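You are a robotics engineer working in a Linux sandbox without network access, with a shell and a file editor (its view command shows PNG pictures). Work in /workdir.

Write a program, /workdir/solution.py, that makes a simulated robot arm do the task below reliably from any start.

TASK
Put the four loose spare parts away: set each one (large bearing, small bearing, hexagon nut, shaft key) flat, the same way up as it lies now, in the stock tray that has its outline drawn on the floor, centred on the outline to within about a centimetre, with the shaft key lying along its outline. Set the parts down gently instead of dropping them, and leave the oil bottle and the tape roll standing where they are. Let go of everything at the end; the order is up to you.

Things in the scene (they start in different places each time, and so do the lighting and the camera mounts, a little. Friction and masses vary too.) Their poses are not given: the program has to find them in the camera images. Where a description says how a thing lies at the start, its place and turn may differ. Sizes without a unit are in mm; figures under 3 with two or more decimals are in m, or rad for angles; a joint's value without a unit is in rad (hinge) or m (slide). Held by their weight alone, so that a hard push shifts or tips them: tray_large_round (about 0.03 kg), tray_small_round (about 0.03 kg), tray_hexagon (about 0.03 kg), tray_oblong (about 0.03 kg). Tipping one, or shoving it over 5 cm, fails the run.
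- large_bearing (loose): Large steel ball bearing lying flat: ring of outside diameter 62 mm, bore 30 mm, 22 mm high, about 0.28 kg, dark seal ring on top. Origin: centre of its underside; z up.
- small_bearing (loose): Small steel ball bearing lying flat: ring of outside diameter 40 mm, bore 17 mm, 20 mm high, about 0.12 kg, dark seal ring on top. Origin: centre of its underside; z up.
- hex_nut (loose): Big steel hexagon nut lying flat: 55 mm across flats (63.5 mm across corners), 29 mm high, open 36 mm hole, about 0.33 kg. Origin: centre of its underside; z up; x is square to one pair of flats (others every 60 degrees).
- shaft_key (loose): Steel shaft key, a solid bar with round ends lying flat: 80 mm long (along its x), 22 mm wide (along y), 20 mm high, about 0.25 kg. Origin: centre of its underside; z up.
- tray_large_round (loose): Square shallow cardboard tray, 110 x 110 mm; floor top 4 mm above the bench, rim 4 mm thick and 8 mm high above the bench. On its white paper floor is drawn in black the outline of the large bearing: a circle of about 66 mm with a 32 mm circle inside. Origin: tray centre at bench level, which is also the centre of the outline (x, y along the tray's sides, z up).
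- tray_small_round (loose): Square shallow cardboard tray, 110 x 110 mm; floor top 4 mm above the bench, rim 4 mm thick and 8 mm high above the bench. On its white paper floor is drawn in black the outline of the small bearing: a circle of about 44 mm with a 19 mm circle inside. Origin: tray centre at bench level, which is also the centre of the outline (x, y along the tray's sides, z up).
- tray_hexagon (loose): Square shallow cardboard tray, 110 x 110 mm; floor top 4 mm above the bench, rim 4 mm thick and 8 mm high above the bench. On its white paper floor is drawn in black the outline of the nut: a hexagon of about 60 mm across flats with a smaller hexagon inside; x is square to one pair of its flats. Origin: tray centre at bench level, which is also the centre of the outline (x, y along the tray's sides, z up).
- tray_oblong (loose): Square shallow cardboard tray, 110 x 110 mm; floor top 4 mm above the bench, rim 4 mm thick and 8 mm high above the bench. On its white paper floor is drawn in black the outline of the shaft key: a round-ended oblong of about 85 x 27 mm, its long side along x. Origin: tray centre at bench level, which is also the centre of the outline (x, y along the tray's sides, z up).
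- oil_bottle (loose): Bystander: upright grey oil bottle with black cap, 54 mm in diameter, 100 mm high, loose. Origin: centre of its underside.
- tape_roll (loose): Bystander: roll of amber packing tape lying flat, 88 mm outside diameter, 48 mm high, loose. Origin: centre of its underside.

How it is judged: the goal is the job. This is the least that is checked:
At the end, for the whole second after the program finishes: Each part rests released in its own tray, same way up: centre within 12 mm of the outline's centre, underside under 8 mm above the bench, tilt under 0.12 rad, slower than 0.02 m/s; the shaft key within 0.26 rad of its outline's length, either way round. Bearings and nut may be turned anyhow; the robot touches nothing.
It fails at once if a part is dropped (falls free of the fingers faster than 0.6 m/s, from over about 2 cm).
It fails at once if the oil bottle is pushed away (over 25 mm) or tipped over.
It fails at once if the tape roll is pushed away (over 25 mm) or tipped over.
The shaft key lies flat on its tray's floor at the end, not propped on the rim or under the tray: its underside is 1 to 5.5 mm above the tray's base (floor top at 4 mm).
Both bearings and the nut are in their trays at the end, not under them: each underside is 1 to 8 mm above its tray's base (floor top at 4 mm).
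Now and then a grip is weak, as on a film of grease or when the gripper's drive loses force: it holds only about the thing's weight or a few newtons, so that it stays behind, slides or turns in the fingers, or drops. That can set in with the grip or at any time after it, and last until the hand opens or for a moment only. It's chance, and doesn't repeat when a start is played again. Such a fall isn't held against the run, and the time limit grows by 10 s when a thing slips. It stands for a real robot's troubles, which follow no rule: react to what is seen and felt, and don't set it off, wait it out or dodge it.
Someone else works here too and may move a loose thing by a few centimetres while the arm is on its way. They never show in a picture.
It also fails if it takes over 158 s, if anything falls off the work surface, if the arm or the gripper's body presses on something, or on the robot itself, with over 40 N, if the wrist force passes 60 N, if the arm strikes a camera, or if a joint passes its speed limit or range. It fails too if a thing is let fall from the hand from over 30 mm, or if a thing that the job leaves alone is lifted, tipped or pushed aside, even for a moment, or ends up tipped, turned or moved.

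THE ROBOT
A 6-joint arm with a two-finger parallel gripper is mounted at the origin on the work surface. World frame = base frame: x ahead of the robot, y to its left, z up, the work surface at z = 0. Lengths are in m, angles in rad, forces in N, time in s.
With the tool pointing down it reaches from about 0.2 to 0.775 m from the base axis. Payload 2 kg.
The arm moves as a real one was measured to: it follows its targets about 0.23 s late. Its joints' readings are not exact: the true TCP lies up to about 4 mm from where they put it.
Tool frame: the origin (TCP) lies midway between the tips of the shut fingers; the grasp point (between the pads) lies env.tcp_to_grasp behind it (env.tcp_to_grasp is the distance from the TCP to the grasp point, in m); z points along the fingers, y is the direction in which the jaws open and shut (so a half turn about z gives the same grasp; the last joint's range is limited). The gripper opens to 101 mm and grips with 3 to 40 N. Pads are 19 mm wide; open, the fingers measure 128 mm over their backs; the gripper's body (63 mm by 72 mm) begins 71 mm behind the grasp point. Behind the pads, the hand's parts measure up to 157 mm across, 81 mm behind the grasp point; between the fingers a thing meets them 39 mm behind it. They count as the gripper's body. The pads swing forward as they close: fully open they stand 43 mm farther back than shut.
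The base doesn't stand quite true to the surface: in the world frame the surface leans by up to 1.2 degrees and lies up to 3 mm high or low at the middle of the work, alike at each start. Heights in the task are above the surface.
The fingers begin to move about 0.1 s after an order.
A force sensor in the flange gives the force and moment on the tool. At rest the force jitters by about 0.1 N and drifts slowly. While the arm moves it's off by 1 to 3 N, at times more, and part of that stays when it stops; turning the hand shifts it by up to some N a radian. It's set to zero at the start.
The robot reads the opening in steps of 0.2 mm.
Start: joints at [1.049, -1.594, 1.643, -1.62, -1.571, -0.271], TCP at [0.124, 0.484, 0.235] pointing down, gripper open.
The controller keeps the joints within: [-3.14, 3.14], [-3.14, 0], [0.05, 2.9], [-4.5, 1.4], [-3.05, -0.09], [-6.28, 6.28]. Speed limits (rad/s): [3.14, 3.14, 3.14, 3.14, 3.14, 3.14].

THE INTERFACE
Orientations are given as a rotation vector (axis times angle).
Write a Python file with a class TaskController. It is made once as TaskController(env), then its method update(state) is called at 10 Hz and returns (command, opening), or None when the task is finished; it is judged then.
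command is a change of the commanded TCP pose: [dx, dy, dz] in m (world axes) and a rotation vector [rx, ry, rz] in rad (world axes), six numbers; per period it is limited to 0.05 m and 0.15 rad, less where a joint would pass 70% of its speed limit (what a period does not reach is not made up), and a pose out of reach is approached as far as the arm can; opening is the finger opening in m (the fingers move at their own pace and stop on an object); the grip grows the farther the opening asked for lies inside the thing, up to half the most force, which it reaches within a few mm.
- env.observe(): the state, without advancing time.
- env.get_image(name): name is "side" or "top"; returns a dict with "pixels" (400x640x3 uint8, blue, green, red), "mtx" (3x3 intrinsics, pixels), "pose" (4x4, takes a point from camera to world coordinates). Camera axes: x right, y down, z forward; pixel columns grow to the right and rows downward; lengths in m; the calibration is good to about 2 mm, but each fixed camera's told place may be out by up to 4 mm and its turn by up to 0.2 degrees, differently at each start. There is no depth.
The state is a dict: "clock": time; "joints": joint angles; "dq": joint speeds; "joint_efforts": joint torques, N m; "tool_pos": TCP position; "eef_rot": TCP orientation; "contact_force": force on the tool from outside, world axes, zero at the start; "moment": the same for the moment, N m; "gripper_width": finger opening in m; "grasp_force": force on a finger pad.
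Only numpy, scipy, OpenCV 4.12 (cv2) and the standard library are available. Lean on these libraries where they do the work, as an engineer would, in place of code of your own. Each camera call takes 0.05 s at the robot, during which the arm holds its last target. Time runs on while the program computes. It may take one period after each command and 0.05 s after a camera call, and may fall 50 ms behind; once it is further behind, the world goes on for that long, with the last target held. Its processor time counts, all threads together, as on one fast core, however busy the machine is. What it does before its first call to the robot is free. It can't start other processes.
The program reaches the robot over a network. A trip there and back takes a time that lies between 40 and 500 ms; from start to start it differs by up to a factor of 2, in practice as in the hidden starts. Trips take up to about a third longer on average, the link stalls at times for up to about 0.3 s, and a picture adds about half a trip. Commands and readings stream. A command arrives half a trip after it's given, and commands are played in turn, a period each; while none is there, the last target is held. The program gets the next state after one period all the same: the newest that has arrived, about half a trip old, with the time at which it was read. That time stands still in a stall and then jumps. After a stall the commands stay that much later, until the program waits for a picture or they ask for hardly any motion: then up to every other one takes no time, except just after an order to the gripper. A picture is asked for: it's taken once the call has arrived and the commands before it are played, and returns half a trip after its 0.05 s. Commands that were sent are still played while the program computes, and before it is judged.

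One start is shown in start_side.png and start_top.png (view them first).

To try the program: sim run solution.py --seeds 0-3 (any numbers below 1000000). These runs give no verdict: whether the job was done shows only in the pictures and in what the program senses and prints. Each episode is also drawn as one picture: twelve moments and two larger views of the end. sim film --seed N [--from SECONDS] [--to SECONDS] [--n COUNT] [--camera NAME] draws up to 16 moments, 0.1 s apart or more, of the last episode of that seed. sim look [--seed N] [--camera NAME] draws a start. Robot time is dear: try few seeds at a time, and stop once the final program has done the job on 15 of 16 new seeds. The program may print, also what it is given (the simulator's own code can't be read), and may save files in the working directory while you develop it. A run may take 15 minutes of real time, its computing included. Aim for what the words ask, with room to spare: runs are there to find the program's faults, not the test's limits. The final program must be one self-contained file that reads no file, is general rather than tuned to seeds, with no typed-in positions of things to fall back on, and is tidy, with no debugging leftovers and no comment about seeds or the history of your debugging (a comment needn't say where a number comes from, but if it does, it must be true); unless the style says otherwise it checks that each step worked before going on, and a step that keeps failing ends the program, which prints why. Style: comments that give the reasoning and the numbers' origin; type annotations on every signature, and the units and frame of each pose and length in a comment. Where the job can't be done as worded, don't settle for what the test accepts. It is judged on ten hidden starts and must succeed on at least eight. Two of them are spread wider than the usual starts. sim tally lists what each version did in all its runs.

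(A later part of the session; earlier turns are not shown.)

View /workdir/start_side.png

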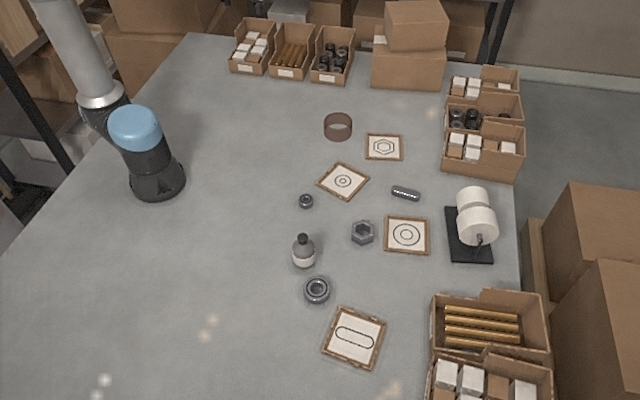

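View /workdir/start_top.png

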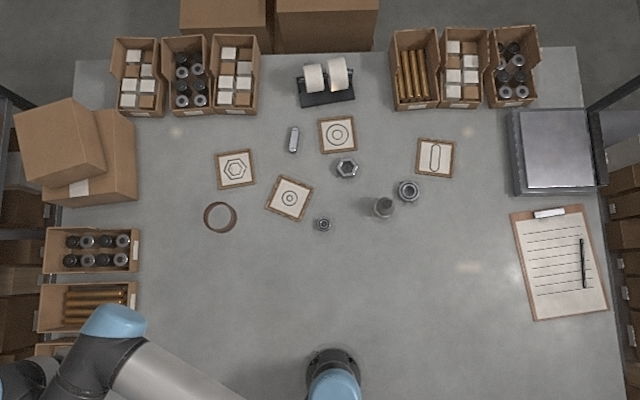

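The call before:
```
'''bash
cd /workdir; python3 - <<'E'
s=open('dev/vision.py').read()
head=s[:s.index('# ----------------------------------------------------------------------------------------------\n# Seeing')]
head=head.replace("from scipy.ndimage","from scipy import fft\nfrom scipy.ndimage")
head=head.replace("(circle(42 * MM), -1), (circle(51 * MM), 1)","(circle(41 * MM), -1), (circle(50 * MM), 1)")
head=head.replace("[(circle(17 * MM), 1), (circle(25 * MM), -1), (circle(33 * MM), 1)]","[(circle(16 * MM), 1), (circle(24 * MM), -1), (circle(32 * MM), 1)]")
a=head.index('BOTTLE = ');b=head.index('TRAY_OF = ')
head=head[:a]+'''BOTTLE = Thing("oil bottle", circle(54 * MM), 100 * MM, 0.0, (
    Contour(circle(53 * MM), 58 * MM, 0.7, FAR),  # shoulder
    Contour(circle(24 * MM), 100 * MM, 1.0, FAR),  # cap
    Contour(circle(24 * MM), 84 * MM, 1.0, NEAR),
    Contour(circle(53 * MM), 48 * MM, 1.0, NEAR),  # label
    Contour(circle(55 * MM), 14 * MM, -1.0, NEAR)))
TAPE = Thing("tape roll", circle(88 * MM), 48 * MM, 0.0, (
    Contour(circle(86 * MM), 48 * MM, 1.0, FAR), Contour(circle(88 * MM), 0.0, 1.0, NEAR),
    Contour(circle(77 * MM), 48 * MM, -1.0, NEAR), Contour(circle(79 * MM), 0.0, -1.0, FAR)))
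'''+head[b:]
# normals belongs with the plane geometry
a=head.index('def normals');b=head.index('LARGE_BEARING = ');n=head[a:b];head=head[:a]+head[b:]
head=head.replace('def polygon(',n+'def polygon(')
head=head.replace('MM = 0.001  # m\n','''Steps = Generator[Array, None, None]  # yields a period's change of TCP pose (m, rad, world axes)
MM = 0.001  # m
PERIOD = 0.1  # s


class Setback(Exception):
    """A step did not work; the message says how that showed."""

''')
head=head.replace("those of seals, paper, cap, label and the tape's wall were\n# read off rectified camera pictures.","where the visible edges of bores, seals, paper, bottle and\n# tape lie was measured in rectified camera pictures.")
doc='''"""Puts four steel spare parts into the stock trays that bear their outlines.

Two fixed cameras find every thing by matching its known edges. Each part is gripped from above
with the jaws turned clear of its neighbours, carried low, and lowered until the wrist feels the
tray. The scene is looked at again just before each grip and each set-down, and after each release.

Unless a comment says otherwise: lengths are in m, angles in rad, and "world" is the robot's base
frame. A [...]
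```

View /workdir/m.png

```text
 0 1.5s 87/89 86/75 72/81 78/84 77/84 64/75 | w55 o81 t 6 r 35 h 37 | w22 o48 t 6 r 35 h 29 | w62 o88 t 6 r 44 h 32 | w40 o66 t 6 r 41 h 28 0.14 0.11 0.04
 1 1.4s 97/85 86/89 86/81 71/55 84/77 68/69 | w55 o81 t 6 r 22 h 39 | w22 o48 t 6 r 54 h 28 | w62 o88 t 6 r 55 h 32 | w40 o66 t 6 r 42 h 28 0.14 0.11 0.04
 2 1.7s 81/90 87/89 86/99 92/99 77/64 61/55 | w55 o81 t 6 r 38 h 37 | w22 o48 t 6 r 26 h 47 | w62 o88 t 6 r 48 h 45 | w40 o66 t 6 r 40 h 47 0.17 0.11 0.04
 3 1.7s 88/85 86/89 72/74 58/46 75/88 63/73 | w55 o81 t 6 r 23 h 37 | w22 o48 t 6 r 28 h 29 | w62 o88 t 6 r 18 h 54 | w40 o66 t 6 r 21 h 28 0.20 0.11 0.04
 4 1.7s 92/81 92/83 83/75 79/83 83/74 63/47 | w55 o81 t 6 r 41 h 54 | w22 o48 t 6 r 45 h 45 | w62 o88 t 6 r 67 h 30 | w40 o66 t 6 r 50 h 29 0.17 0.10 0.04
 5 1.7s 90/87 87/85 67/79 83/92 80/84 69/78 | w55 o81 t 6 r 25 h 38 | w22 o48 t 6 r 67 h 28 | w62 o88 t 6 r 33 h 30 | w40 o66 t 6 r 95 h 28 0.17 0.11 0.04
 6 1.7s 84/89 90/73 76/91 88/73 76/78 65/76 | w55 o81 t 6 r 21 h 54 | w22 o48 t 6 r 21 h 28 | w62 o88 t 6 r 73 h 56 | w40 o66 t 6 r 17 h 28 0.17 0.11 0.04
 7 1.7s 79/84 86/81 79/93 64/21 82/79 69/80 | w55 o81 t 6 r 46 h 54 | w22 o48 t 6 r  9 h 30 | w62 o88 t 6 r 54 h 30 | w40 o66 t 6 r 21 h 71 0.16 0.10 0.04
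 8 1.7s 94/83 88/81 77/87 60/85 83/76 78/67 | w55 o81 t 6 r 19 h 39 | w22 o48 t 6 r 57 h 30 | w62 o88 t 6 r 22 h 30 | w40 o66 t 6 r 18 h 28 0.18 0.11 0.04
 9 1.8s 93/71 88/71 89/99 70/95 82/91 65/54 | w55 o81 t 6 r 29 h 53 | w80 o100 t 6 r 25 h 28 | w62 o88 t 6 r134 h 30 | w40 o66 t 6 r 23 h 29 0.17 0.10 0.04
10 1.6s 79/79 85/79 80/96 51/52 75/68 62/65 | w55 o81 t 6 r 34 h 80 | w22 o48 t 6 r 51 h 73 | w62 o88 t 6 r 23 h 47 | w40 o66 t 6 r 21 h 29 0.17 0.11 0.04
11 1.6s 95/99 88/89 82/74 89/77 78/79 66/55 | w55 o81 t 6 r 24 h 54 | w22 o48 t 6 r 29 h 43 | w62 o88 t 6 r 33 h 45 | w40 o66 t 6 r 74 h 28 0.17 0.11 0.04
12 1.9s 93/87 88/89 82/95 69/49 85/68 75/56 | w55 o81 t 6 r 45 h 37 | w22 o48 t 6 r 10 h 28 | w62 o88 t 6 r 27 h 30 | w40 o66 t 6 r 38 h 29 0.17 0.11 0.04
13 1.9s 83/42 90/64 88/99 81/94 81/87 72/81 | w55 o81 t 6 r 41 h 37 | w22 o48 t 6 r 41 h 28 | w62 o88 t 6 r 50 h 30 | w40 o66 t 6 r 25 h 45 0.19 0.11 0.04
14 1.8s 92/70 86/77 87/83 77/42 81/59 68/59 | w55 o81 t 6 r 22 h 38 | w80 o100 t 6 r 10 h 45 | w62 o88 t 6 r129 h 47 | w40 o66 t 6 r 18 h 29 0.17 0.11 0.04
15 1.9s 76/93 86/83 79/70 90/54 84/69 76/76 | w55 o81 t 6 r 20 h 37 | w22 o48 t 6 r 29 h 28 | w62 o88 t 6 r 17 h 55 | w40 o66 t 6 r 35 h 28 0.18 0.11 0.04
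16 1.8s 79/86 89/88 77/68 65/39 72/73 63/71 | w55 o81 t 6 r 29 h 37 | w22 o48 t 6 r 34 h 29 | w62 o88 t 6 r 72 h 30 | w40 o66 t 6 r 21 h 28 0.17 0.11 0.04
17 1.8s 91/81 86/76 66/93 75/99 69/79 62/79 | w55 o81 t 6 r108 h 38 | w22 o48 t 6 r 92 h 52 | w62 o88 t 6 r 76 h 53 | w40 o66 t 6 r 42 h 32 0.18 0.12 0.04
18 1.7s 68/76 87/86 86/86 80/61 85/59 59/73 | w55 o81 t 6 r 26 h 38 | w22 o48 t 6 r 25 h 28 | w62 o88 t 6 r 23 h 32 | w40 o66 t 6 r 53 h 28 0.17 0.11 0.04
19 1.8s 88/97 84/88 81/76 60/63 80/78 67/72 | w55 o81 t 6 r 73 h 39 | w22 o48 t 6 r 55 h 28 | w62 o88 t 6 r 31 h 30 | w40 o66 t 6 r 27 h 28 0.18 0.12 0.04
20 1.9s 76/96 90/77 74/61 84/71 86/67 74/60 | w55 o81 t 6 r 47 h 39 | w22 o48 t 6 r 56 h 29 | w62 o88 t 6 r 33 h 30 | w40 o66 t 6 r 42 h 28 0.18 0.12 0.04
21 2.0s 80/92 88/80 74/68 62/89 80/76 70/57 | w55 o81 t 6 r 26 h 37 | w22 o48 t 6 r 65 h 71 | w62 o88 t 6 r 24 h 73 | w40 o66 t 6 r 20 h 60 0.20 0.11 0.04
22 1.9s 68/88 87/89 82/65 93/97 84/84 81/81 | w55 o81 t 6 r 32 h 39 | w80 o100 t 6 r 32 h 28 | w62 o88 t 6 r 64 h 46 | w40 o66 t 6 r 65 h 28 0.18 0.11 0.04
23 1.7s 74/94 88/79 84/66 94/92 80/84 73/72 | w55 o81 t 6 r 40 h 37 | w22 o48 t11 r 19 h 23 | w62 o88 t 6 r 52 h 31 | w40 o66 t 6 r 17 h 53 0.16 0.11 0.04
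```

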